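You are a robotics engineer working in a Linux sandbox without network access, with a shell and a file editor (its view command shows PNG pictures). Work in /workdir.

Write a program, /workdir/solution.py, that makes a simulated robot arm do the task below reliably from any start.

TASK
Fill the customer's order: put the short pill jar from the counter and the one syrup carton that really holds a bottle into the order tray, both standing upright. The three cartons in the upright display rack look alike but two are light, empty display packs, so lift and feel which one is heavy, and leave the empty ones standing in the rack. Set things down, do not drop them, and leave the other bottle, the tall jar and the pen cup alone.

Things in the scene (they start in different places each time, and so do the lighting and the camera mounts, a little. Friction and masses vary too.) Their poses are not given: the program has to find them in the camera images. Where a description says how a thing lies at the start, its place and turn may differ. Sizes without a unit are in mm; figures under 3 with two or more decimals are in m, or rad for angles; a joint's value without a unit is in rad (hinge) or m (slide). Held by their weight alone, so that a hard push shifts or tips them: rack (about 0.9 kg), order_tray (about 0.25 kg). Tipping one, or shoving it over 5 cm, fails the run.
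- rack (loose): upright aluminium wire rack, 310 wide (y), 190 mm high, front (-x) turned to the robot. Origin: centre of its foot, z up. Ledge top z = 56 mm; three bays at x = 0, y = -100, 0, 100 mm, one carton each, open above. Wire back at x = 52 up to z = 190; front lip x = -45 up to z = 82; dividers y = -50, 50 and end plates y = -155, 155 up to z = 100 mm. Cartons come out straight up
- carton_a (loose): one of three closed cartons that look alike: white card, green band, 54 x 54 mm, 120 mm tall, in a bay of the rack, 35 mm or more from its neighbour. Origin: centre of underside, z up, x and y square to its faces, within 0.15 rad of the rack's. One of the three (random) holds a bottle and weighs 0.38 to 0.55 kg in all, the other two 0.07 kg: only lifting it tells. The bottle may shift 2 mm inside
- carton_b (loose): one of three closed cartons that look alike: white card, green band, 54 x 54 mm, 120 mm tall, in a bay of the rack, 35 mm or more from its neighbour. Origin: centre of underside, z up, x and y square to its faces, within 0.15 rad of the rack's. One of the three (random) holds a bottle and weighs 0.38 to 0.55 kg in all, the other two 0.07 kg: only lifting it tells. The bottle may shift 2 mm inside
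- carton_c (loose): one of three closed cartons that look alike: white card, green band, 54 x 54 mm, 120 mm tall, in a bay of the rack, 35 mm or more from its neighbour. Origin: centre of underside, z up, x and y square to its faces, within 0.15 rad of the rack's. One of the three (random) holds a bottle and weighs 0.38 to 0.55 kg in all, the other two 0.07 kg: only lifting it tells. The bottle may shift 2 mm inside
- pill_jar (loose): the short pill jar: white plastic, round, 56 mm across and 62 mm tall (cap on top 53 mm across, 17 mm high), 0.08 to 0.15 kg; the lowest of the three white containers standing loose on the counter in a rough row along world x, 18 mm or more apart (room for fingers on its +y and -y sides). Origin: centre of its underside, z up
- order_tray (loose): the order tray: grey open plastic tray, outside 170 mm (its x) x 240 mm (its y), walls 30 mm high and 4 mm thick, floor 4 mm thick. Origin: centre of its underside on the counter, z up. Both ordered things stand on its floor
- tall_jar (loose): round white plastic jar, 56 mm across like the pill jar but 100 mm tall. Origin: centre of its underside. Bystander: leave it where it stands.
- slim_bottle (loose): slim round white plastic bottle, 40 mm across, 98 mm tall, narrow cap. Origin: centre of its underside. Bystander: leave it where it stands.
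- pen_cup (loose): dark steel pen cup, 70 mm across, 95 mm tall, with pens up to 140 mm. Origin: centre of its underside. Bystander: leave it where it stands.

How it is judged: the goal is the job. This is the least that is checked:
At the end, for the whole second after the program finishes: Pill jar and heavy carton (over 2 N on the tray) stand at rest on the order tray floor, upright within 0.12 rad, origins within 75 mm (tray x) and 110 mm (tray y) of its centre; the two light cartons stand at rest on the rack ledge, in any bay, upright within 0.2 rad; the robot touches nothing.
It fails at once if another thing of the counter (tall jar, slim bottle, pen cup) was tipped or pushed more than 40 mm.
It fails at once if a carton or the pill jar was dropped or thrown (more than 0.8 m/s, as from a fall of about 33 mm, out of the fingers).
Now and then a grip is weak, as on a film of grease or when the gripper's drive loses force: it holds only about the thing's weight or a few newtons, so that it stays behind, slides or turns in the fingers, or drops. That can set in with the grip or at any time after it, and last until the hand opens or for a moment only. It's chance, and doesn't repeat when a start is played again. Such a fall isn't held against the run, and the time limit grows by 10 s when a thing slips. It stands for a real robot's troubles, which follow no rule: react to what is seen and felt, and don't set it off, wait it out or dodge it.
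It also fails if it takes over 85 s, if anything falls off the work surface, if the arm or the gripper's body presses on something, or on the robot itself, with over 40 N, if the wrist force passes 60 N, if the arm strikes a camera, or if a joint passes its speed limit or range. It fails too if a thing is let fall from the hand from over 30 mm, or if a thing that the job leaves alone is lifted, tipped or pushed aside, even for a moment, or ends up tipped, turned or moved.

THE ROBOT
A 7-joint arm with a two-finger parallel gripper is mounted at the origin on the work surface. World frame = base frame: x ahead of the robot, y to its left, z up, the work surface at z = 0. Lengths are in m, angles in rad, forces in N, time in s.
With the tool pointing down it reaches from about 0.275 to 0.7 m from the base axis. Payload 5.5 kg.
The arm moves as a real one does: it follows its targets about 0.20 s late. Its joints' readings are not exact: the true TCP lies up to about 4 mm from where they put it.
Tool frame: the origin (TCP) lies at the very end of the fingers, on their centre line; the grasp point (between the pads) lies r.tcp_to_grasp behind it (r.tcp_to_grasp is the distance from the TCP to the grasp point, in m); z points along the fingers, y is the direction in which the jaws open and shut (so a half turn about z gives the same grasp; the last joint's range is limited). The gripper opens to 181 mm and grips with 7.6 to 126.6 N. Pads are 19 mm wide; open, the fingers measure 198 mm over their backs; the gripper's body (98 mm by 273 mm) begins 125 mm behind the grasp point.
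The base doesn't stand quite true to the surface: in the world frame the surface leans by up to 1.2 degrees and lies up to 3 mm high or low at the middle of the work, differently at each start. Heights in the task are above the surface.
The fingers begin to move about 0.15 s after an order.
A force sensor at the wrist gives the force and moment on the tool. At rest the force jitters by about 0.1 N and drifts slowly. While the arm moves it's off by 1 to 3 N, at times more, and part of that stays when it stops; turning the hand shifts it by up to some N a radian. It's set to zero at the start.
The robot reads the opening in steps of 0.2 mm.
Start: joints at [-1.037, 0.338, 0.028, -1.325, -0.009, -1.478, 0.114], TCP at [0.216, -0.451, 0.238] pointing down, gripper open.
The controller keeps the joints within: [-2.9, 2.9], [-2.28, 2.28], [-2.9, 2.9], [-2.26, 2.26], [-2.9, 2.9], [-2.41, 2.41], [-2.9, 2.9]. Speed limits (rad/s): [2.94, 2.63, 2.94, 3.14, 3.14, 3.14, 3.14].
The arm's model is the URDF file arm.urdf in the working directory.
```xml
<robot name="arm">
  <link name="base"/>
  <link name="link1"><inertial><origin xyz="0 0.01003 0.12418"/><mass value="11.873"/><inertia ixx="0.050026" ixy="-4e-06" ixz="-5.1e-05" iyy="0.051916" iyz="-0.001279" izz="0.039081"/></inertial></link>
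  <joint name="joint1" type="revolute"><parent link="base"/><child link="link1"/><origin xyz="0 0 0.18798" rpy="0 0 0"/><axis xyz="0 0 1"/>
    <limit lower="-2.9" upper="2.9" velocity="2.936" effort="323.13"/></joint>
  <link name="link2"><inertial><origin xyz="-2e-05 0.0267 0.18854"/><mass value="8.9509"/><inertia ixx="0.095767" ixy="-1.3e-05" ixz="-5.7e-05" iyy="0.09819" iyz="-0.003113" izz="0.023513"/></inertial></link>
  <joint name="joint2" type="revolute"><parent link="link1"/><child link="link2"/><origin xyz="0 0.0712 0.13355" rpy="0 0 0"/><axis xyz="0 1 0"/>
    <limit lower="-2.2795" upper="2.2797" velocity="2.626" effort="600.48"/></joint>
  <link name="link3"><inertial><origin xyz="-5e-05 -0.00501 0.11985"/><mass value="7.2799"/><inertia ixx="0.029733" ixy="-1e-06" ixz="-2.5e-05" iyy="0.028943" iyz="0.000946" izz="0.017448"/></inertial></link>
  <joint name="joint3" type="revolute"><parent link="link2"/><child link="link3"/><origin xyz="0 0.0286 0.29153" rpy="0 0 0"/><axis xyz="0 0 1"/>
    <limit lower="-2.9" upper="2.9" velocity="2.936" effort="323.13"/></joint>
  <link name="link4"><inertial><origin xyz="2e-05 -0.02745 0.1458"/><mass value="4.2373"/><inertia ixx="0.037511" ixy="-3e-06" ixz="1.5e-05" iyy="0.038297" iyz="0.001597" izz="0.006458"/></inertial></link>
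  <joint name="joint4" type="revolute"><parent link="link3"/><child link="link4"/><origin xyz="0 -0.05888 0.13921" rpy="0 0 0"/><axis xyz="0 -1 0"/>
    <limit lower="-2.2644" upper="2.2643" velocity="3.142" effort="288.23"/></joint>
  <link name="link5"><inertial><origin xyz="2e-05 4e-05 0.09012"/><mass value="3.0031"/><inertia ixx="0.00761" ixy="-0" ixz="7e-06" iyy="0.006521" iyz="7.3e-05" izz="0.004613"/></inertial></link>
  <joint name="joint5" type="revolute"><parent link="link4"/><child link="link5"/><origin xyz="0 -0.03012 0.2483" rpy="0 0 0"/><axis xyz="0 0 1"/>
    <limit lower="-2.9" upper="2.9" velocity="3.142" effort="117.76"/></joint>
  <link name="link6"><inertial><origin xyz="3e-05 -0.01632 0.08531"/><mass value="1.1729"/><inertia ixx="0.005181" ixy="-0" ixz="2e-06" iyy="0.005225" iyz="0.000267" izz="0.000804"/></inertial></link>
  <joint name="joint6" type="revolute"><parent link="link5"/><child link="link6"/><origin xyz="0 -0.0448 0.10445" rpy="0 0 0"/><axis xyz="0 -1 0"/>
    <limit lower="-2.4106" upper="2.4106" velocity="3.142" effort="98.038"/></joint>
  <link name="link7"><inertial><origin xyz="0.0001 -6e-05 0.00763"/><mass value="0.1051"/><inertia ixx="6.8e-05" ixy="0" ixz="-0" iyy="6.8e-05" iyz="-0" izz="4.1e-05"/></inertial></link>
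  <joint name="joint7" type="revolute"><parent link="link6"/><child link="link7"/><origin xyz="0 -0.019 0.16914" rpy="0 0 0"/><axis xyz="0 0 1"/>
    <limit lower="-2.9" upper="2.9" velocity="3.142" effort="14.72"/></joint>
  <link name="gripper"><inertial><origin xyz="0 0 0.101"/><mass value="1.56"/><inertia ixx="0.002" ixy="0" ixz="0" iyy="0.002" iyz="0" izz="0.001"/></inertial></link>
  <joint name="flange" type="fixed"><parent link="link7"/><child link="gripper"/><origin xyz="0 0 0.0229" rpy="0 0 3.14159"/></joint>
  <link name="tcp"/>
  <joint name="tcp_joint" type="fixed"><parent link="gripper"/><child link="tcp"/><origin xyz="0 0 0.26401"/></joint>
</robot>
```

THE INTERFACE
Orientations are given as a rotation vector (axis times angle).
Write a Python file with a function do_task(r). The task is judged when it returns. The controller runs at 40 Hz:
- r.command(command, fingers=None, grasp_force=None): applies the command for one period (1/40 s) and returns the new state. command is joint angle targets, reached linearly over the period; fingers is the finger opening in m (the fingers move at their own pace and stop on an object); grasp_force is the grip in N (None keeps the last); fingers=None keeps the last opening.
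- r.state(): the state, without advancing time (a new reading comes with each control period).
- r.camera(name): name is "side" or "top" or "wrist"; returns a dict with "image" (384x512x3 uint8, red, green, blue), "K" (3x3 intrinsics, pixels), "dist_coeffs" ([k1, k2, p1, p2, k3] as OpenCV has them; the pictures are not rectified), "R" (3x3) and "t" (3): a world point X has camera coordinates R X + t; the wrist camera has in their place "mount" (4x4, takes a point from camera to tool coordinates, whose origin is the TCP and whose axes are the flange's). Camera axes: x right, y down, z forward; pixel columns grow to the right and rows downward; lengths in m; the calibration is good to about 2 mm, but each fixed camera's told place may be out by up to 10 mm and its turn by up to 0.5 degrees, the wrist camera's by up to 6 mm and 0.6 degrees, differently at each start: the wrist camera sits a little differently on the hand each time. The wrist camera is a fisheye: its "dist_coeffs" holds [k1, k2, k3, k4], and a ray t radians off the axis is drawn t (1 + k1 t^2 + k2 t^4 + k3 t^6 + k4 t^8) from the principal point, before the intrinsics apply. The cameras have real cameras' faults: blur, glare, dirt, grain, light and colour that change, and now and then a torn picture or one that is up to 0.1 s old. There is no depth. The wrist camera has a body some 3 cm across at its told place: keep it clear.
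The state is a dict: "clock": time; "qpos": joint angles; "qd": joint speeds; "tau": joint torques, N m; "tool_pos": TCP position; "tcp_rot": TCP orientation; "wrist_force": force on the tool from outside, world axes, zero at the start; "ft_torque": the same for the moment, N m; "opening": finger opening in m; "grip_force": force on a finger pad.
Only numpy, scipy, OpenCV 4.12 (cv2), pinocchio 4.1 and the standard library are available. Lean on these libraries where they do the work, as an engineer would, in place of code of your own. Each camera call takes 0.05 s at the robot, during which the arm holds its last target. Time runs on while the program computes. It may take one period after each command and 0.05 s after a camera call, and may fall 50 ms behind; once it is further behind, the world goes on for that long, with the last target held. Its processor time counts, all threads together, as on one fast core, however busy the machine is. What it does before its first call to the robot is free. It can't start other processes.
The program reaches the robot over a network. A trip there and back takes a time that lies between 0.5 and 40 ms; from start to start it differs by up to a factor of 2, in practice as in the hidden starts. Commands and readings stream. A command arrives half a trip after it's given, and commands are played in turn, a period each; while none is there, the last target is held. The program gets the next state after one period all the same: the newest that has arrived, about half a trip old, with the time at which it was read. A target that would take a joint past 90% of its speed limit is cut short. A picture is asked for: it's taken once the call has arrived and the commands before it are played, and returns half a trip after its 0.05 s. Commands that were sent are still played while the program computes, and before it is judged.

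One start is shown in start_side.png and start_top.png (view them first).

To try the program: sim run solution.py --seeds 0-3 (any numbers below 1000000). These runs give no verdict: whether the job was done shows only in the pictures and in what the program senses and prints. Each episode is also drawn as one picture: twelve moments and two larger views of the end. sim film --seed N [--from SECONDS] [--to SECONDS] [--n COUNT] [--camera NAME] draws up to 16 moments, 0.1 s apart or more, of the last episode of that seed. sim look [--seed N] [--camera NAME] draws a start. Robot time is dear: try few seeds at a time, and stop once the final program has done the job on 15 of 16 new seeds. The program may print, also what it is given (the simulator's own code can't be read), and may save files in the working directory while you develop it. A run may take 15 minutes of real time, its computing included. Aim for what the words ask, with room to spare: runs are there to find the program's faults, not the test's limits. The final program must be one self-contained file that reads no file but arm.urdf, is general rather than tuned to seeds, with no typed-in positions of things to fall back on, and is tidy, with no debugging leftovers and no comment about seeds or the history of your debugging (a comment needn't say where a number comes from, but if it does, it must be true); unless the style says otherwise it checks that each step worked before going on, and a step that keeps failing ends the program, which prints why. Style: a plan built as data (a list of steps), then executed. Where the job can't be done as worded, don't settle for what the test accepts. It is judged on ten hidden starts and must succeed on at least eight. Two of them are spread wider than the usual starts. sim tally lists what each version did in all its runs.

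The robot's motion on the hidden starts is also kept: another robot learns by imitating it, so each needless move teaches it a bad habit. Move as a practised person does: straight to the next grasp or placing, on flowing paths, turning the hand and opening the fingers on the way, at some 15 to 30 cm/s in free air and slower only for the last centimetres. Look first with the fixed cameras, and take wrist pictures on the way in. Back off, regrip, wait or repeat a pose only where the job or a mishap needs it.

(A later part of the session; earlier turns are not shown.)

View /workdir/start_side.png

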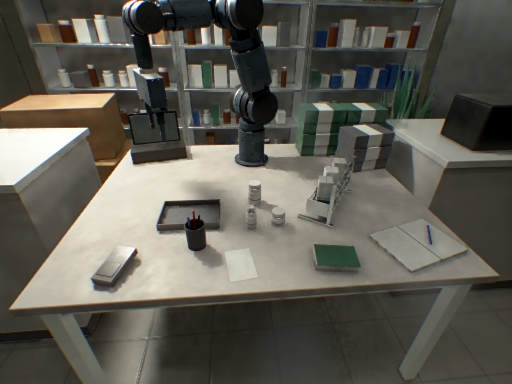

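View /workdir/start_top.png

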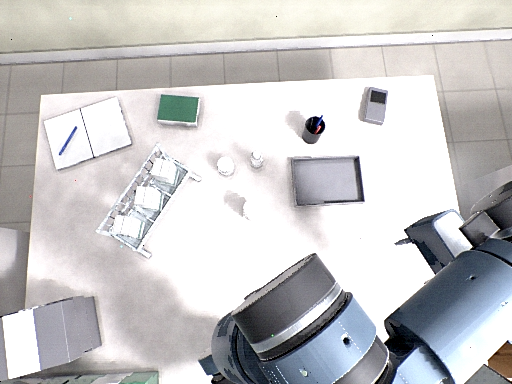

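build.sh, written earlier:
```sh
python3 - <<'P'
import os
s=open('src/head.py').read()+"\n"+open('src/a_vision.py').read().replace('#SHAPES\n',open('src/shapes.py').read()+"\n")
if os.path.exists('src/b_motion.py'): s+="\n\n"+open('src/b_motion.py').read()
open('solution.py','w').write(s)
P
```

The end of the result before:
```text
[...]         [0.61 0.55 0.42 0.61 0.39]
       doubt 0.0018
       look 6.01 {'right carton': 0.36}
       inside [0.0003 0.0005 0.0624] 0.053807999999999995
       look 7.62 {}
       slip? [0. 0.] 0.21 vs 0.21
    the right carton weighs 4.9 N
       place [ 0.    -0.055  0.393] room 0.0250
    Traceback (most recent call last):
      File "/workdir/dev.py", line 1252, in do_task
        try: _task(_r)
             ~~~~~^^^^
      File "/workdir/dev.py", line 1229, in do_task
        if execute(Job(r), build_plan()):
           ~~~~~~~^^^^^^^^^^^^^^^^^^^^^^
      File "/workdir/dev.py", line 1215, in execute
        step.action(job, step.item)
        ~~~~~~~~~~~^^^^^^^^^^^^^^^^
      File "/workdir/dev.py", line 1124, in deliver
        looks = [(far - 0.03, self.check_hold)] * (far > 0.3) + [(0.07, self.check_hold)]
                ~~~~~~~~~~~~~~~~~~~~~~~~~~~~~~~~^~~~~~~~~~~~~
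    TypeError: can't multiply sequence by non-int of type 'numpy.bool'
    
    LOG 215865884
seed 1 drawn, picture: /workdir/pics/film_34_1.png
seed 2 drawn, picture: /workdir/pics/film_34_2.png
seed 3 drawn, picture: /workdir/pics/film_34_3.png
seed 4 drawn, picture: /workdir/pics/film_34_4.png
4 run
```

```bash
cd /workdir; python3 - <<'E'
from ed import Ed
with Ed('src/a_vision.py') as e:
    e.between('    def find_jars','    def best_row','''    def find_jars(self, nearby=False):
        """Place the three white containers and tell them apart, from all pictures kept; `nearby` searches only
        around their present places. Returns the worst fit quality in the latest two pictures."""
        step = (0.008, 0.008, 0)
        if nearby:
            shifts = grid(np.arange(-3, 4), np.arange(-2, 3), [0]) * step
            places = np.concatenate([self.local[name][:3, 3] + shifts for name in JARS])
            options = [self.search(self.views, "counter", shape, places, step, 4) for shape in JARS.values()]
        else:
            rest = self.blanked(self.views, ("rack", "cup"))
            options = [self.find(rest, shape, step[0], share=0.35, keep=7) for shape in JARS.values()]
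        for name in JARS:
            self.shape.pop(name, None)
        for (name, shape), place in zip(JARS.items(), self.best_row(self.views, options)):
            self.adopt(name, "counter", shape, place, 0.004)
        return min([self.fit(self.views[-2:], name) for name in JARS])

''')
    e.rep('''        for name in JARS:
            self.shape.pop(name, None)
        for (name, shape), place in zip(JARS.items(), self.best_row(self.views, options)):
            self.adopt(name, "counter", shape, place, 0.004)
        return min([self.fit(self.views[-2:], name) for name in JARS])''','''        for name in JARS:
            self.shape.pop(name, None)
        for (name, shape), place in zip(JARS.items(), self.best_row(self.views, options)):
            self.adopt(name, "counter", shape, place, 0.004)
        return min(self.fit(self.views, name) for name in JARS)''')
    e.rep('worst fit quality in the latest two pictures','worst of their fit qualities')
with Ed('src/b_motion.py') as e:
    e.rep('''        looks = [(far - 0.03, self.check_hold)] * (far > 0.3) + [(0.07, self.check_hold)]''','''        looks = [(left, self.check_hold) for left in ((far - 0.03, 0.07) if far > 0.3 else (0.07,))]''')
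    e.between('        quality = self.scene.find_jars()','    def lift','''        quality = self.scene.find_jars(nearby=True)
        print("   jars", quality)
        if quality < 0.3:
            self.scene.find_jars()
        del self.scene.views[2:]

''')
E
sh build.sh;  sim run dev.py --seeds 1-4 | cut -c1-200 | grep -v "look.*{}"
```

```text
seed 1: ran (27.06 s, 1.13 s of it while the program computed)
  peaks (forces smoothed over 0.04 s; joint_speed as a share of its limit): {'wrist_N': 23.08, 'joint_speed': 0.23}
  printed:
       grasp right carton [0.   0.   0.06] 0.024 room 0.0125
       look 2.83 {'tray': 0.74, 'cup': 0.62, 'pill jar': 0.37, 'tall jar': 0.21, 'slim bottle': 0.18}
       look 3.54 {'fingers': 0.52, 'rack': 0.39, 'pill jar': 0.35, 'tall jar': 0.28, 'slim bottle': 0.28}
       look 4.18 {'fingers': 0.57, 'rack': 0.37}
        [0.57 0.37 0.76 0.69 0.38]
       look 4.55 {'fingers': 0.58, 'rack': 0.6}
        [0.58 0.6  0.49 0.63 0.4 ]
       doubt 0.0017
       look 5.92 {'right carton': 0.6}
       jars 0.39498421544412127
       inside [-0.002  -0.0005  0.0621] 0.053807999999999995
       slip? [-0.002  0.   ] 0.33 vs 0.33
    the right carton weighs 0.5 N
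       touch 8.16 [ 0.0002  0.0002 -0.0001] [-0.6  6.3 16. ]
       grasp middle carton [0.   0.   0.04] 0.024 room 0.0149
       look 9.42 {'fingers': 0.57, 'rack': 0.41}
        [0.57 0.41 0.48 0.55 0.38]
       look 9.78 {'fingers': 0.56, 'rack': 0.43}
        [0.56 0.43 0.28 0.57 0.45]
       doubt 0.0014
       look 11.04 {'middle carton': 0.7}
       inside [-0.0004  0.0005  0.0754] 0.053807999999999995
       slip? [0.004 0.   ] 0.45 vs 0.45
    the middle carton weighs 4.8 N
       place [ 0.    -0.055  0.   ] room 0.0250
       slip? [0.002 0.   ] 0.40 vs 0.40
       slip? [0.006 0.   ] 0.41 vs 0.40
       touch 17.09 [0.0007 0.0001 0.0026] [ 3.9  3.4 15.1]
       grasp pill jar [0.2  0.   0.04] 0.024 room 0.0218
       look 19.15 {'fingers': 0.45, 'pill jar': 0.32, 'tall jar': 0.32, 'slim bottle': 0.31}
       look 19.51 {'fingers': 0.56, 'pill jar': 0.26, 'tall jar': 0.3, 'slim bottle': 0.3}
       doubt 0.0019
       look 20.70 {'pill jar': 0.37}
       inside [-0.0006  0.0011  0.0191] 0.055695999999999996
       slip? [ 0.056 -0.07 ] 0.29 vs 0.29
       place [0.    0.055 5.105] room 0.0191
       slip? [-0.002  0.   ] 0.30 vs 0.30
       touch 24.31 [-0.0001 -0.0002  0.0002] [ 1.3  3.  10.5]
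       look 25.65 {'fingers': 0.33}
       inspect pill jar 0.6
       inspect right carton 0.4
       inspect middle carton 0.65
       inspect left carton 0.52
    the order is filled
    LOG 215927868
seed 2: ran (27.28 s, 1.19 s of it while the program computed)
  peaks (forces smoothed over 0.04 s; joint_speed as a share of its limit): {'wrist_N': 22.44, 'joint_speed': 0.29}
  printed:
       grasp right carton [0.   0.   0.06] 0.024 room 0.0146
       look 2.77 {'tray': 0.83, 'cup': 0.57, 'pill jar': 0.31, 'tall jar': 0.32, 'slim bottle': 0.32}
       look 3.46 {'fingers': 0.46, 'rack': 0.41, 'pill jar': 0.42, 'tall jar': 0.51, 'slim bottle': 0.41}
       look 4.12 {'fingers': 0.51, 'rack': 0.44}
        [0.51 0.44 0.85 0.79 0.44]
       look 4.50 {'fingers': 0.46, 'rack': 0.44}
        [0.46 0.44 0.76 0.63 0.42]
       doubt 0.0017
       look 5.86 {'right carton': 0.64}
       jars 0.40340070617414325
       inside [-0.003  -0.0002  0.0621] 0.053807999999999995
       slip? [-0.002  0.   ] 0.49 vs 0.49
    the right carton weighs 0.4 N
       touch 8.04 [ 0.0002  0.0001 -0.0001] [-1.6  0.9 17.1]
       grasp middle carton [0.   0.   0.06] 0.024 room 0.0168
       look 9.30 {'fingers': 0.43, 'rack': 0.46}
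        [0.43 0.46 0.66 0.7  0.44]
       look 9.71 {'fingers': 0.49, 'rack': 0.48}
        [0.49 0.48 0.5  0.7  0.5 ]
       doubt 0.0013
       look 11.09 {'middle carton': 0.71}
       inside [-0.0009  0.0006  0.0624] 0.053807999999999995
       slip? [0. 0.] 0.45 vs 0.45
    the middle carton weighs 3.9 N
       place [ 0.    -0.055  0.393] room 0.0250
       slip? [0. 0.] 0.45 vs 0.45
       slip? [-0.002 -0.14 ] 0.38 vs 0.36
       touch 17.02 [ 0.0004  0.     -0.0007] [ 1.8  3.  22.7]
       grasp pill jar [5.89 0.   0.04] 0.024 room 0.0259
       look 19.20 {'fingers': 0.55, 'pill jar': 0.53, 'tall jar': 0.0, 'slim bottle': 0.36}
       look 19.51 {'fingers': 0.57, 'pill jar': 0.43, 'tall jar': 0.0, 'slim bottle': 0.0}
       doubt 0.0020
       look 20.69 {'pill jar': 0.35}
       inside [-0.0004  0.002   0.0187] 0.055695999999999996
       slip? [0.004 0.14 ] 0.25 vs 0.23
       place [0.    0.055 5.89 ] room 0.0187
       slip? [-0.002  0.07 ] 0.27 vs 0.27
       touch 24.53 [-0.0001 -0.0003 -0.0003] [ 0.6 -0.6  8. ]
       look 25.87 {'fingers': 0.43}
       inspect pill jar 0.61
       inspect right carton 0.42
       inspect middle carton 0.7
       inspect left carton 0.52
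    the order is filled
    LOG 215924335
seed 3: ran (20.47 s, 1.08 s of it while the program computed)
  peaks (forces smoothed over 0.04 s; joint_speed as a share of its limit): {'wrist_N': 21.53, 'joint_speed': 0.28}
  printed:
       grasp right carton [0.   0.   0.06] 0.024 room 0.0118
       look 2.50 {'tray': 0.71, 'cup': 0.3, 'pill jar': 0.43, 'tall jar': 0.32, 'slim bottle': 0.34}
       look 3.22 {'fingers': 0.54, 'rack': 0.45, 'pill jar': 0.66, 'tall jar': 0.31, 'slim bottle': 0.27}
       look 3.86 {'fingers': 0.52, 'rack': 0.36}
        [0.52 0.36 0.81 0.7  0.6 ]
       look 4.25 {'fingers': 0.48, 'rack': 0.47}
        [0.48 0.47 0.66 0.71 0.62]
       doubt 0.0016
       look 5.62 {'right carton': 0.58}
       jars 0.3919612626214149
       inside [ 0.0015 -0.0001  0.0627] 0.053807999999999995
       slip? [-0.002  0.   ] 0.44 vs 0.44
    the right carton weighs 3.3 N
       place [ 0.    -0.055  0.393] room 0.0250
       slip? [-0.002  0.   ] 0.35 vs 0.35
       slip? [-0.002  0.   ] 0.44 vs 0.44
       touch 10.59 [ 0.0002 -0.0003  0.0051] [-0.5  0.5 17.3]
       grasp pill jar [0.39 0.   0.04] 0.024 room 0.0360
       look 12.53 {'fingers': 0.47, 'pill jar': 0.46, 'tall jar': 0.5, 'slim bottle': 0.31}
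       look 12.87 {'fingers': 0.52, 'pill jar': 0.47, 'tall jar': 0.48, 'slim bottle': 0.36}
       doubt 0.0017
       look 14.06 {'pill jar': 0.37}
       inside [ 0.0018 -0.0014  0.0188] 0.055695999999999996
       slip? [ 0.058 -0.21 ] 0.43 vs 0.31
       place [0.    0.055 5.105] room 0.0187
       slip? [ 0.   -0.21] 0.23 vs 0.15
       touch 17.68 [-0.     -0.0003 -0.0005] [-2.7 -1.  15.9]
       look 19.05 {'fingers': 0.51}
       inspect pill jar 0.52
       inspect right carton 0.64
       inspect middle carton 0.52
       inspect left carton 0.47
    the order is filled
    LOG 215920939
seed 4: ran (22.79 s, 1.12 s of it while the program computed)
  peaks (forces smoothed over 0.04 s; joint_speed as a share of its limit): {'wrist_N': 24.32, 'joint_speed': 0.27}
  printed:
       grasp right carton [0.   0.   0.06] 0.024 room 0.0144
       look 2.98 {'tray': 0.65, 'cup': 0.62, 'pill jar': 0.44, 'tall jar': 0.37, 'slim bottle': 0.32}
       look 3.66 {'fingers': 0.6, 'rack': 0.41, 'pill jar': 0.73, 'tall jar': 0.36, 'slim bottle': 0.32}
       look 4.29 {'fingers': 0.62, 'rack': 0.43}
        [0.62 0.43 0.67 0.59 0.41]
       look 4.72 {'fingers': 0.61, 'rack': 0.55}
        [0.61 0.55 0.46 0.61 0.39]
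       doubt 0.0018
       look 6.14 {'right carton': 0.37}
       jars 0.4203004483190869
       inside [0.0003 0.0007 0.0624] 0.053807999999999995
       slip? [0. 0.] 0.22 vs 0.22
    the right carton weighs 4.8 N
       place [ 0.    -0.055  0.393] room 0.0250
       slip? [-0.002  0.   ] 0.36 vs 0.36
       slip? [-0.002  0.   ] 0.23 vs 0.23
       touch 11.78 [-0.0002 -0.0002  0.0027] [-1.2  5.3 20.6]
       grasp pill jar [0.2  0.   0.04] 0.024 room 0.0360
       look 14.34 {'fingers': 0.52, 'pill jar': 0.51, 'tall jar': 0.52, 'slim bottle': 0.36}
       look 14.66 {'fingers': 0.6, 'pill jar': 0.51, 'tall jar': 0.58, 'slim bottle': 0.31}
       doubt 0.0019
       look 15.82 {'pill jar': 0.45}
       inside [0.0001 0.0011 0.019 ] 0.055695999999999996
       slip? [-0.002  0.   ] 0.48 vs 0.48
       place [0.    0.055 5.105] room 0.0189
       slip? [-0.002  0.   ] 0.42 vs 0.42
       slip? [ 0.058 -0.42 ] 0.31 vs 0.31
       touch 20.04 [0.0002 0.0003 0.0015] [-0.5  2.  16. ]
       look 21.38 {'fingers': 0.39}
       inspect pill jar 0.63
       inspect right carton 0.75
       inspect middle carton 0.31
       inspect left carton 0.43
    the order is filled
    LOG 215920656
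seed 1 drawn, picture: /workdir/pics/film_38_1.png
seed 2 drawn, picture: /workdir/pics/film_38_2.png
seed 3 drawn, picture: /workdir/pics/film_38_3.png
seed 4 drawn, picture: /workdir/pics/film_38_4.png
4 run
```

```bash
cd /workdir; python3 lg.py p 215920939 3; cat > clr.py <<'E'
from lg import *
def analyse(tag,plot=True):
    log,pics,sn=load(tag); sc=scene(sn[-1]); ref=None; out=[]
    for k in sc.shape:
        if k=='cup': sc.shape[k]=S.CUP
    for q,f,g,s,c,b in log:
        if b is None: continue
        sc.parent,sc.local=b
        T=sc.where('arm','counter')@S.twist(np.r_[s['tool_pos'],s['tcp_rot']])
        held=[n for n in S.GRIPS if sc.parent[n]=='hand']
        P=S.moved(T,S.hand_points(s['opening'])); best=(1,'')
        H=S.moved(T@sc.local[held[0]],sc.shape[held[0]].creases[:,0]) if held else None
        for n in sc.shape:
            if 'hand' in sc.chain(n): continue
            pr=sc.prisms([m for m in sc.shape if m!=n])
            if not(n in S.GRIPS and np.linalg.norm(sc.where(n,'counter')[:2,3]-T[:2,3])<0.03 and (f==0 or s['opening']<.0745)):
                best=min(best,(np.maximum(*S.gaps(pr,P)).min(),'hand-'+n))
            if held:
                pr=pr[(pr[:,6]>0.008)&~((n=='rack')&(pr[:,6]<0.06))]
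                best=min(best,(np.maximum(*S.gaps(pr,H)).min(),'held-'+n))
        out.append((s['clock'],*T[:3,3],best[0],best[1]))
    m={}
    for o in out:
        if o[4]<0.012: m[o[5]]=min(m.get(o[5],(1,0)),(round(float(o[4])*1e3,1),round(o[0],1)))
    print(tag,m)
    if plot:
        A=np.array([o[:5] for o in out]);v=np.linalg.norm(np.diff(A[:,1:4],axis=0),axis=1)/np.maximum(np.diff(A[:,0]),1e-3)
        I=np.full((330,1600,3),255,np.uint8)
        for y,col in((v,(0,0,200)),(A[1:,3],(200,0,0))): cv2.polylines(I,[np.c_[A[1:,0]*38,320-y*900].astype(np.int32)],False,col,1,cv2.LINE_AA)
        cv2.polylines(I,[np.c_[1350+A[:,2]*500,320-A[:,3]*900].astype(np.int32)],False,(0,120,0),1,cv2.LINE_AA)
        return I
if __name__=='__main__': cv2.imwrite('pics/z2.png',np.vstack([analyse(t) for t in sys.argv[1:]][:4]))
E
python3 clr.py 215927868 215924335 215920939 215920656
```

View /workdir/pics/z.png

View /workdir/pics/z2.png

```text
Traceback (most recent call last):
  File "/workdir/clr.py", line 32, in <module>
    if __name__=='__main__': cv2.imwrite('pics/z2.png',np.vstack([analyse(t) for t in sys.argv[1:]][:4]))
                                                                  ~~~~~~~^^^
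  File "/workdir/clr.py", line 14, in analyse
    if 'hand' in sc.chain(n): continue
                 ~~~~~~~~^^^
  File "/workdir/solution.py", line 309, in chain
    return [] if name is None else self.chain(self.parent[name]) + [name]
                                              ~~~~~~~~~~~^^^^^^
KeyError: 'fingers'
```

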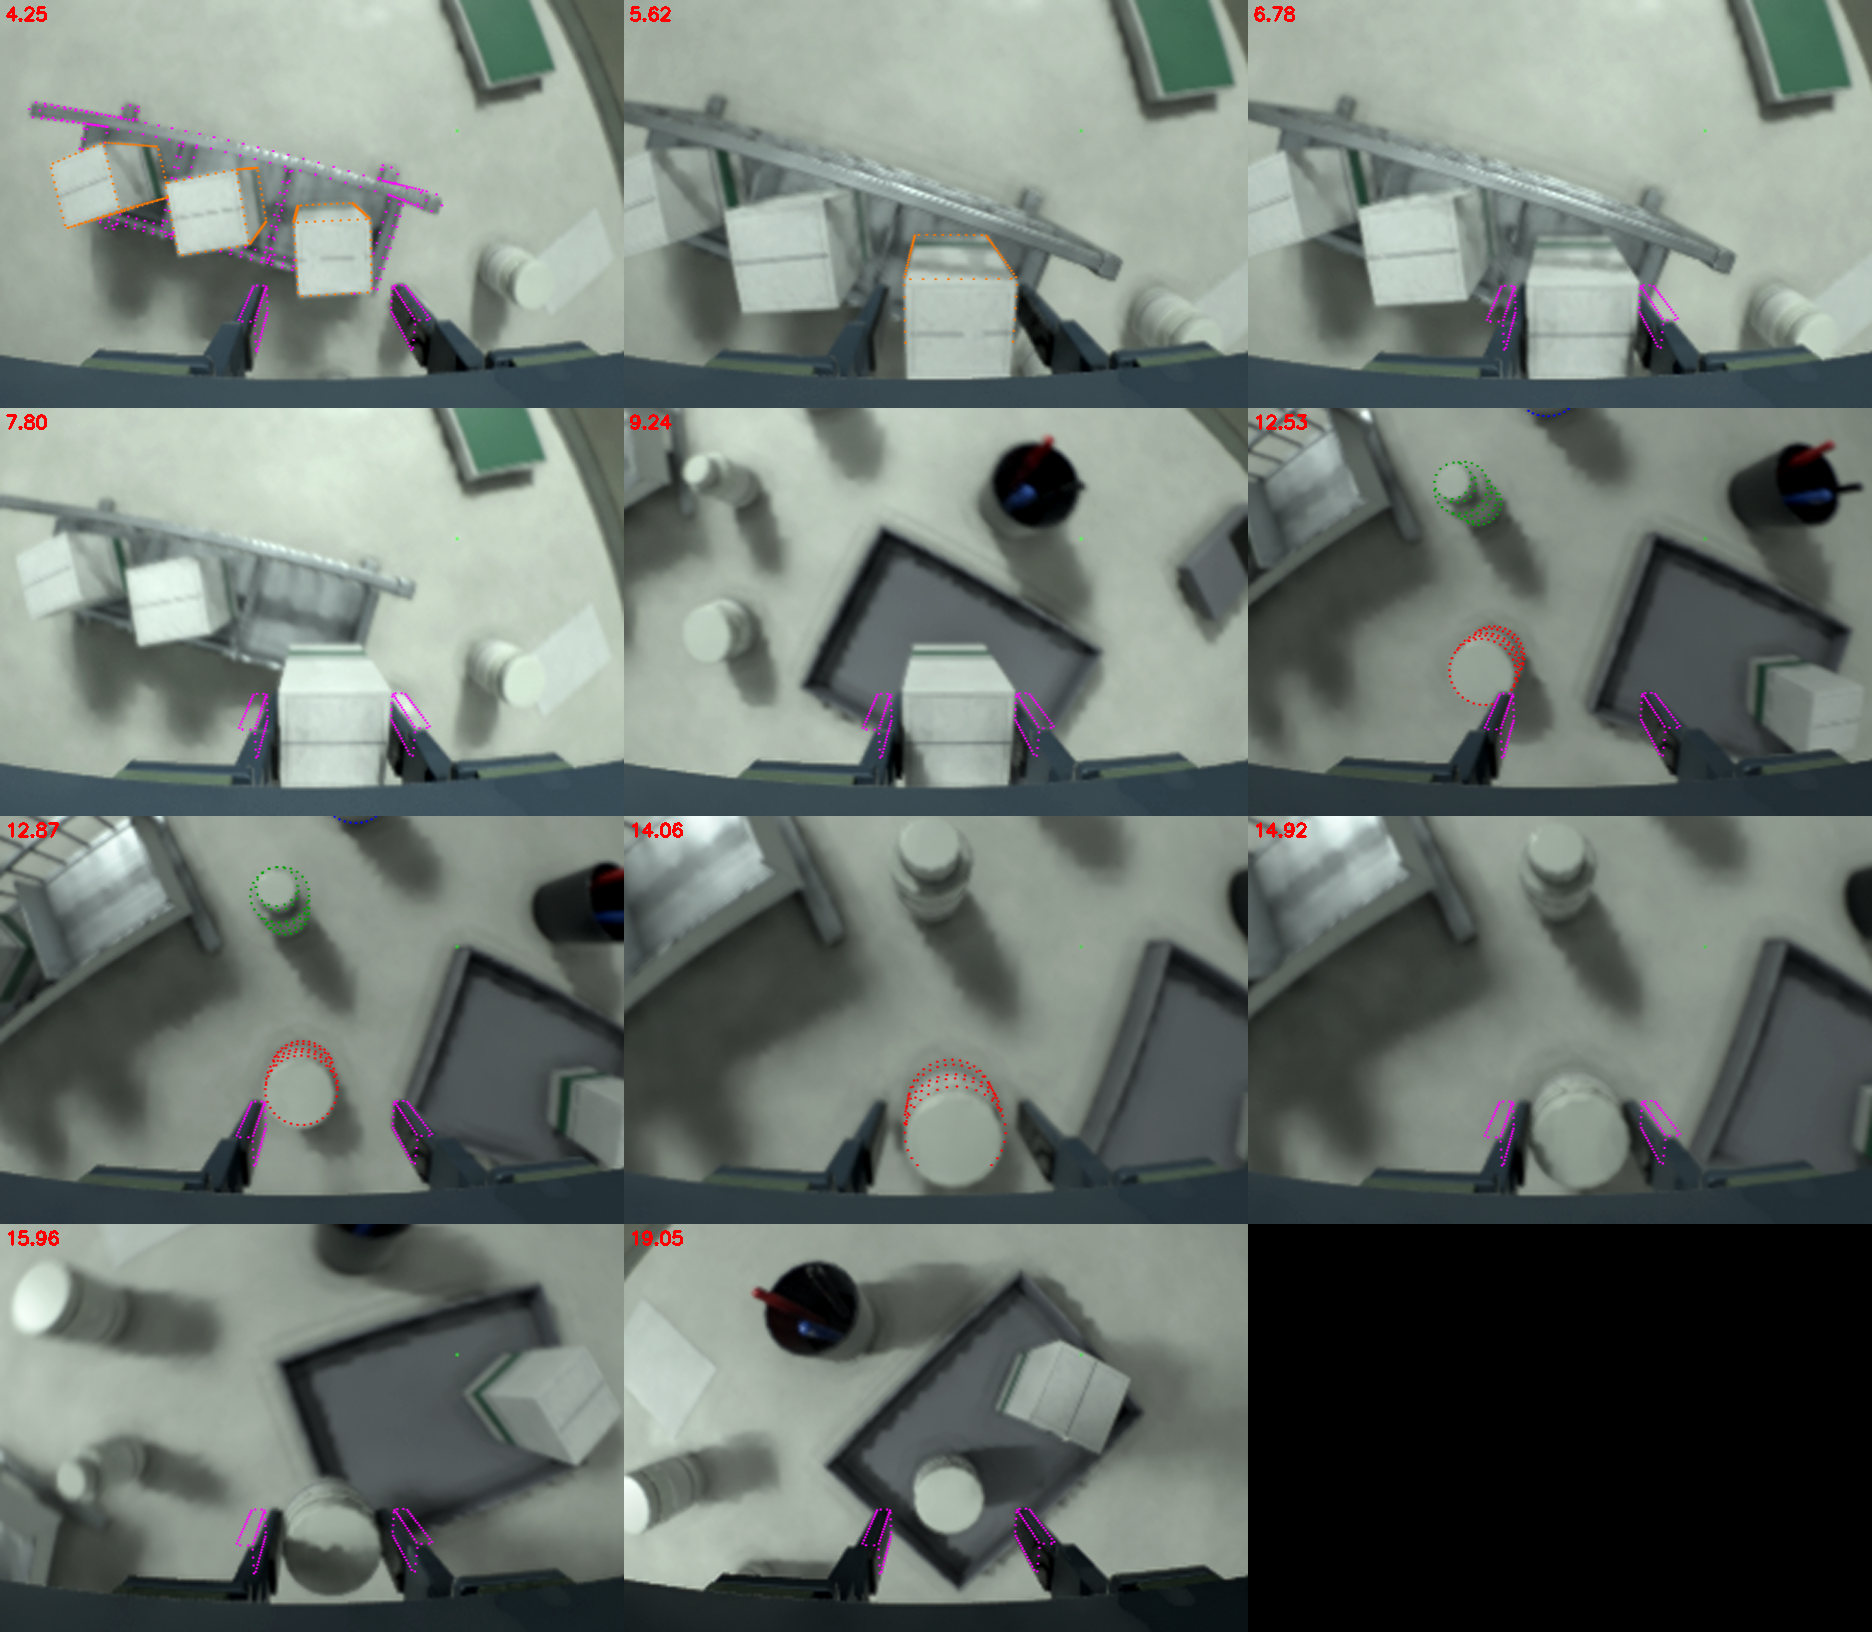

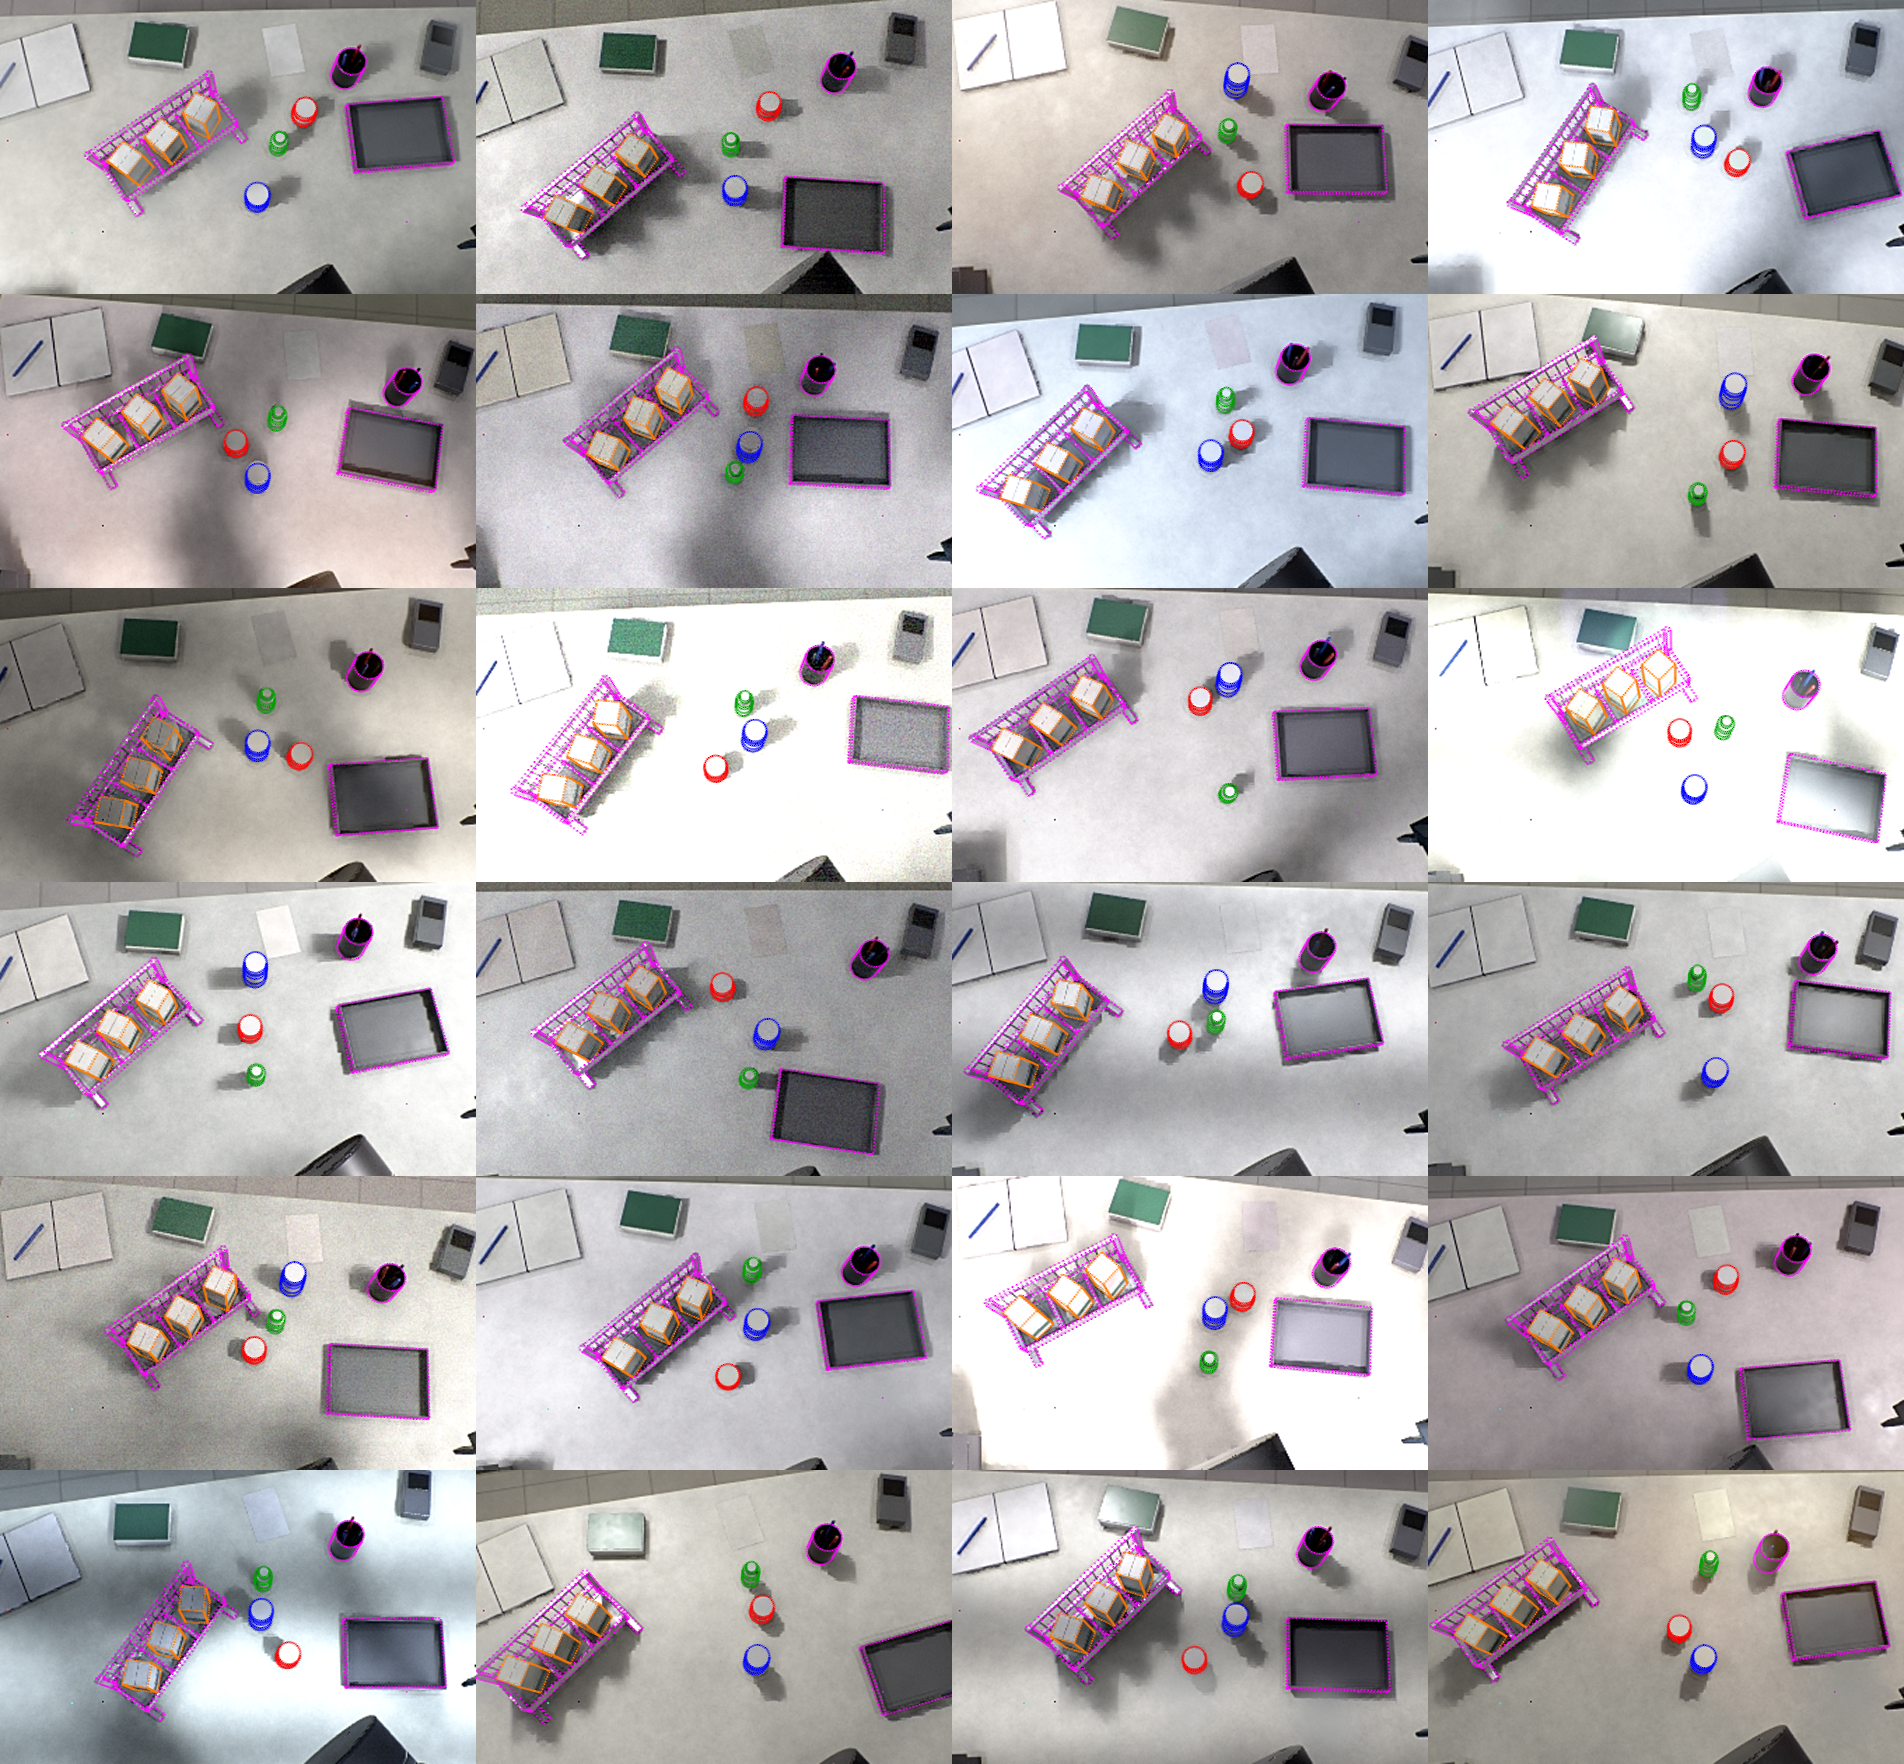

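```bash
cd /workdir; sed -i "s/sc=scene(sn\[-1\]); ref/sc=scene(sn[-1]); sc.shape.pop('fingers'); ref/" clr.py
python3 - <<'E'
from ed import Ed
with Ed('src/a_vision.py') as e:
    e.between('    def follow_slip','        moves = np','''    def follow_slip(self, view, name, farthest):
        """Look for a slide, up to `farthest`, or a turn of the held thing and take it over. Returns both."""
        points, tangents, polarity = self.visible_edges(view, name)
        turns = np.arange(-6, 7) * 0.07
        if self.shape[name] is not CARTON:
            points, tangents, turns = points[polarity != 0], tangents[polarity != 0], [0.0]      # the cap's rim
        if len(points) < 10:
            return 0.0, 0.0
        down, M = -self.where("hand")[2, :3], self.local["wrist"]
        slips = grid(np.arange(-0.004, max(farthest, 0.002), 0.002), turns)
''')
    e.rep('view.response(pixel, normal, 0 * polarity, 0.6)','view.response(pixel, normal, np.zeros(len(points)), 0.6)')
with Ed('src/b_motion.py') as e:
    e.rep('''        slide, turn = self.scene.follow_slip(self.look()[0], self.held)''','''        view = self.look()[0]
        farthest = GRIPS[self.held].depths[0] - self.slid
        if self.over_origin():
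            farthest = min(farthest, (self.actual() - self.taken_from)[2, 3] + 0.004)
        slide, turn = self.scene.follow_slip(view, self.held, farthest)''')
    e.between('        side = np.sign(self','        spots = np','''        side = np.sign(self.scene.where("tall jar", "tray")[1, 3]) * (0.045 if item == PILL_JAR else -0.06)
        options = grid((-0.025, 0, 0.025), side * np.array([1, 0.6, -1]), np.arange(16) * np.pi / 8)
''')
    e.rep('options[:, 1] - 0.055 * side','options[:, 1] - side'); e.rep('costs, 0.025)','costs, 0.018)')
with Ed('src/head.py') as e: e.rep('HEAVY = 2.2','HEAVY = 2.0')
E
sh build.sh; python3 clr.py 215927868 215924335 215920939 215920656
cat > ts.py <<'E'
from lg import *
import io,contextlib
for tag in sys.argv[1:]:
    log,pics,sn=load(tag)
    for n,c,a,b in pics[7:]:
        L=[l for l in log if l[3]['clock']<=a['clock'] and l[5]]
        if n!='wrist' or not L: continue
        par,loc=L[-1][5]; held=[k for k in S.GRIPS if par[k]=='hand']
        if not held: continue
        h=held[0]; o=[]
        for off in (0,0.012,0.03):
            sc=scene(sn[-1]); sc.parent,sc.local=dict(par),dict(loc); sc.shape[h]=S.CARTON if h in S.CARTONS else S.JARS[h]
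            sc.shape['fingers']=S.finger_shape(b['opening']); sc.local['hand']=S.twist(np.r_[b['tool_pos'],b['tcp_rot']])
            sc.local[h]=S.pose(z=-off)@sc.local[h]; f=io.StringIO()
            with contextlib.redirect_stdout(f): r=sc.follow_slip(S.View('wrist',[c]),h,0.044)
            o.append(f.getvalue().strip()[6:]+(' YES' if r[0] or r[1] else ' no '))
        print(tag,'%5.1f'%a['clock'],h[:6],' | '.join(o))
E
python3 ts.py 215927868 215924335 215920939 215920656
```

View /workdir/pics/z2.png

```text
215927868 {'hand-right carton': (1, 0), 'held-rack': (1, 0), 'hand-middle carton': (1, 0), 'hand-pill jar': (1, 0)}
215924335 {'hand-right carton': (1, 0), 'held-rack': (0.3, 11.8), 'hand-middle carton': (1, 0), 'hand-pill jar': (1, 0)}
215920939 {'hand-right carton': (1, 0), 'held-rack': (0.0, 6.3), 'hand-pill jar': (1, 0)}
215920656 {'hand-right carton': (1, 0), 'held-rack': (1, 0), 'hand-pill jar': (1, 0)}
215927868   7.0 right  [-0.004 -0.14 ] 0.33 vs 0.33 no  | [ 0.008 -0.14 ] 0.33 vs 0.29 no  | [ 0.022 -0.14 ] 0.31 vs 0.29 no 
215927868  12.1 middle [0.004 0.   ] 0.45 vs 0.45 no  | [ 0.006 -0.07 ] 0.44 vs 0.44 no  | [ 0.02 -0.07] 0.43 vs 0.35 no 
215927868  13.3 middle [0.002 0.   ] 0.40 vs 0.40 no  | [0.014 0.   ] 0.40 vs 0.39 no  | [ 0.02 -0.07] 0.40 vs 0.32 no 
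215927868  15.6 middle [0.006 0.   ] 0.41 vs 0.40 no  | [0.018 0.   ] 0.41 vs 0.38 no  | [0.04 0.  ] 0.41 vs 0.37 no 
215927868  21.5 pill j [0.008 0.   ] 0.23 vs 0.22 no  | [0.032 0.   ] 0.27 vs 0.21 no  | [0.024 0.   ] 0.31 vs 0.05 YES
215927868  22.6 pill j [0.004 0.   ] 0.35 vs 0.35 no  | [0.018 0.   ] 0.35 vs 0.17 YES | [0.038 0.   ] 0.35 vs 0.03 YES
215924335   7.0 right  [-0.002  0.   ] 0.49 vs 0.49 no  | [0.01 0.  ] 0.46 vs 0.43 no  | [0.03 0.  ] 0.41 vs 0.36 no 
215924335  12.2 middle [0. 0.] 0.45 vs 0.45 no  | [0.012 0.   ] 0.43 vs 0.42 no  | [0.03 0.  ] 0.41 vs 0.41 no 
215924335  13.3 middle [0. 0.] 0.45 vs 0.45 no  | [0.012 0.   ] 0.44 vs 0.41 no  | [ 0.008 -0.07 ] 0.43 vs 0.43 no 
215924335  15.3 middle [-0.002 -0.14 ] 0.38 vs 0.36 no  | [ 0.01 -0.14] 0.37 vs 0.34 no  | [-0.004 -0.07 ] 0.38 vs 0.38 no 
215924335  21.5 pill j [0.042 0.   ] 0.19 vs 0.19 no  | [0.002 0.   ] 0.25 vs 0.25 no  | [0.02 0.  ] 0.29 vs 0.12 YES
215924335  22.9 pill j [0.002 0.   ] 0.27 vs 0.27 no  | [0.004 0.   ] 0.28 vs 0.28 no  | [0.022 0.   ] 0.33 vs 0.12 YES
215920939   6.7 right  [-0.004  0.   ] 0.44 vs 0.44 no  | [0.008 0.   ] 0.46 vs 0.44 no  | [0.026 0.   ] 0.47 vs 0.38 no 
215920939   7.7 right  [-0.004  0.   ] 0.36 vs 0.36 no  | [0.006 0.   ] 0.38 vs 0.36 no  | [0.024 0.   ] 0.40 vs 0.35 no 
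215920939   9.2 right  [-0.004  0.   ] 0.44 vs 0.44 no  | [0.01 0.  ] 0.48 vs 0.43 no  | [0.028 0.   ] 0.51 vs 0.42 no 
215920939  14.9 pill j [0.034 0.   ] 0.42 vs 0.28 YES | [0.042 0.   ] 0.45 vs 0.26 YES | [0.022 0.   ] 0.30 vs 0.17 YES
215920939  15.9 pill j [0.034 0.   ] 0.28 vs 0.22 no  | [0.042 0.   ] 0.28 vs 0.20 no  | [0.012 0.   ] 0.24 vs 0.17 no 
215920656   7.4 right  [0. 0.] 0.22 vs 0.22 no  | [0.012 0.   ] 0.20 vs 0.13 no  | [0.018 0.35 ] 0.19 vs 0.13 no 
215920656   8.4 right  [-0.002  0.   ] 0.36 vs 0.36 no  | [0.01 0.  ] 0.35 vs 0.33 no  | [0.028 0.   ] 0.32 vs 0.29 no 
215920656  10.3 right  [-0.002  0.   ] 0.23 vs 0.23 no  | [0.01 0.  ] 0.22 vs 0.17 no  | [0.006 0.42 ] 0.22 vs 0.20 no 
215920656  16.6 pill j [0. 0.] 0.66 vs 0.66 no  | [0.01 0.  ] 0.71 vs 0.49 no  | [0.028 0.   ] 0.73 vs 0.16 YES
215920656  17.3 pill j [-0.002  0.   ] 0.63 vs 0.63 no  | [0.01 0.  ] 0.70 vs 0.49 no  | [0.028 0.   ] 0.73 vs 0.17 YES
215920656  18.4 pill j [0.006 0.   ] 0.40 vs 0.39 no  | [0.018 0.   ] 0.47 vs 0.27 YES | [0.034 0.   ] 0.48 vs 0.01 YES
```

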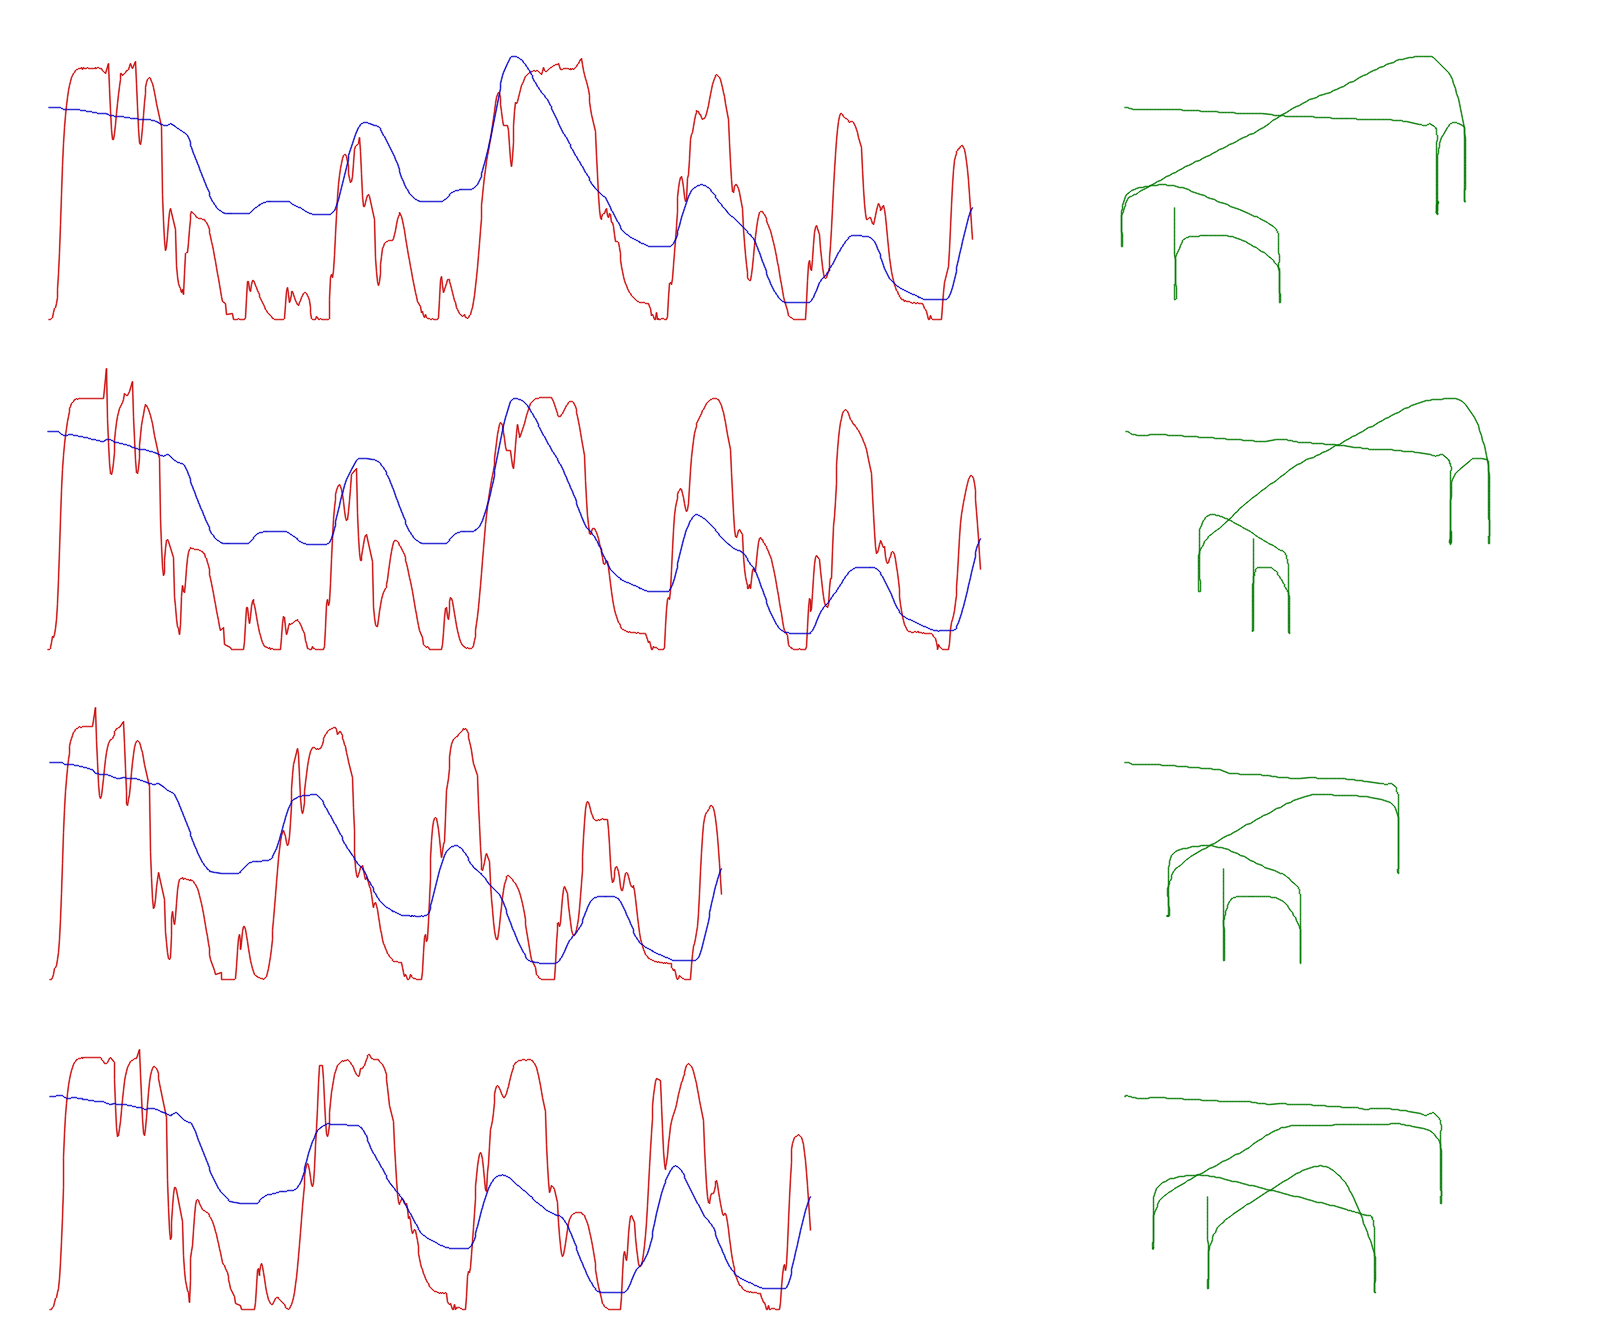

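```bash
cd /workdir; python3 - <<'E'
from ed import Ed
with Ed('src/a_vision.py') as e:
    e.between('    def follow_slip','    def relocate','''    def carton_slide(self, view, name, farthest):
        """How far, up to `farthest`, the lid of the held carton has sunk between the fingers; 0 unless it is plain."""
        T = self.where(name, "wrist")
        slides = np.arange(-0.004, max(farthest, 0.002), 0.002)
        down = -self.where("wrist")[2, :3]
        pixel, normal, _ = view.normals(moved(T, LID[:, 0]) + slides[:, None, None] * down, LID[:, 1] @ T[:3, :3].T)
        value = view.response(pixel, normal, np.zeros(len(LID)), 0.8).mean(1)
        print("   slip?", slides[value.argmax()].round(3), "%.2f vs %.2f" % (value.max(), value[slides < 0.005].max()))
        return slides[value.argmax()] if value.max() > 1.3 * value[slides < 0.005].max() + 0.05 else 0.0

''')
with Ed('src/shapes.py') as e:
    e.rep('GREEN_BAND','''LID = np.array([(point, tangent) for t in np.linspace(-0.024, 0.024, 13) for point, tangent in (
    ((0.027, t, 0.12), (0, 1, 0)), ((0, t, 0.12), (0, 1, 0)),                               # front edge, seam
    ((0.01 + t / 2, 0.027, 0.12), (1, 0, 0)), ((0.01 + t / 2, -0.027, 0.12), (1, 0, 0)))])   # sides
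GREEN_BAND''')
with Ed('ts.py') as e:
    e.rep("if not held: continue","if not held or held[0]=='pill jar': continue")
    e.rep("sc.follow_slip(S.View('wrist',[c]),h,0.044)","sc.carton_slide(S.View('wrist',[c]),h,0.056)"); e.rep("r[0] or r[1]","r")
E
sh build.sh; python3 ts.py 215927868 215924335 215920939 215920656 2158710 2158659 2158658
```

```text
215927868   7.0 right  0.0 0.47 vs 0.47 no  | 0.012 0.46 vs 0.28 YES | 0.03 0.45 vs 0.16 YES
215927868  12.1 middle 0.006 0.46 vs 0.46 no  | 0.018 0.46 vs 0.16 YES | 0.034 0.45 vs 0.21 YES
215927868  13.3 middle 0.004 0.45 vs 0.45 no  | 0.018 0.44 vs 0.16 YES | 0.036 0.44 vs 0.19 YES
215927868  15.6 middle 0.0 0.34 vs 0.34 no  | 0.012 0.34 vs 0.17 YES | 0.03 0.34 vs 0.16 YES
215924335   7.0 right  -0.002 0.49 vs 0.49 no  | 0.012 0.49 vs 0.33 YES | 0.03 0.49 vs 0.04 YES
215924335  12.2 middle 0.0 0.40 vs 0.40 no  | 0.012 0.40 vs 0.30 no  | 0.03 0.39 vs 0.06 YES
215924335  13.3 middle 0.0 0.41 vs 0.41 no  | 0.012 0.41 vs 0.35 no  | 0.026 0.42 vs 0.04 YES
215924335  15.3 middle 0.0 0.36 vs 0.36 no  | 0.012 0.34 vs 0.22 YES | 0.03 0.32 vs 0.14 YES
215920939   6.7 right  0.0 0.41 vs 0.41 no  | 0.012 0.42 vs 0.38 no  | 0.026 0.44 vs 0.06 YES
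215920939   7.7 right  -0.004 0.41 vs 0.41 no  | 0.006 0.44 vs 0.39 no  | 0.026 0.46 vs 0.05 YES
215920939   9.2 right  -0.004 0.42 vs 0.42 no  | 0.008 0.44 vs 0.36 no  | 0.026 0.47 vs 0.09 YES
215920656   7.4 right  -0.002 0.44 vs 0.44 no  | 0.01 0.43 vs 0.31 no  | 0.028 0.42 vs 0.17 YES
215920656   8.4 right  -0.002 0.42 vs 0.42 no  | 0.01 0.42 vs 0.30 no  | 0.028 0.41 vs 0.18 YES
215920656  10.3 right  0.0 0.49 vs 0.49 no  | 0.012 0.48 vs 0.31 YES | 0.03 0.48 vs 0.17 YES
2158710   7.1 right  0.0 0.46 vs 0.46 no  | 0.012 0.46 vs 0.26 YES | 0.03 0.45 vs 0.16 YES
2158710  12.1 middle 0.0 0.47 vs 0.47 no  | 0.012 0.47 vs 0.25 YES | 0.03 0.46 vs 0.17 YES
2158659   7.1 right  0.0 0.39 vs 0.39 no  | 0.006 0.41 vs 0.37 no  | 0.024 0.42 vs 0.06 YES
2158658   7.6 right  -0.004 0.44 vs 0.44 no  | 0.008 0.44 vs 0.32 no  | 0.026 0.43 vs 0.18 YES
```

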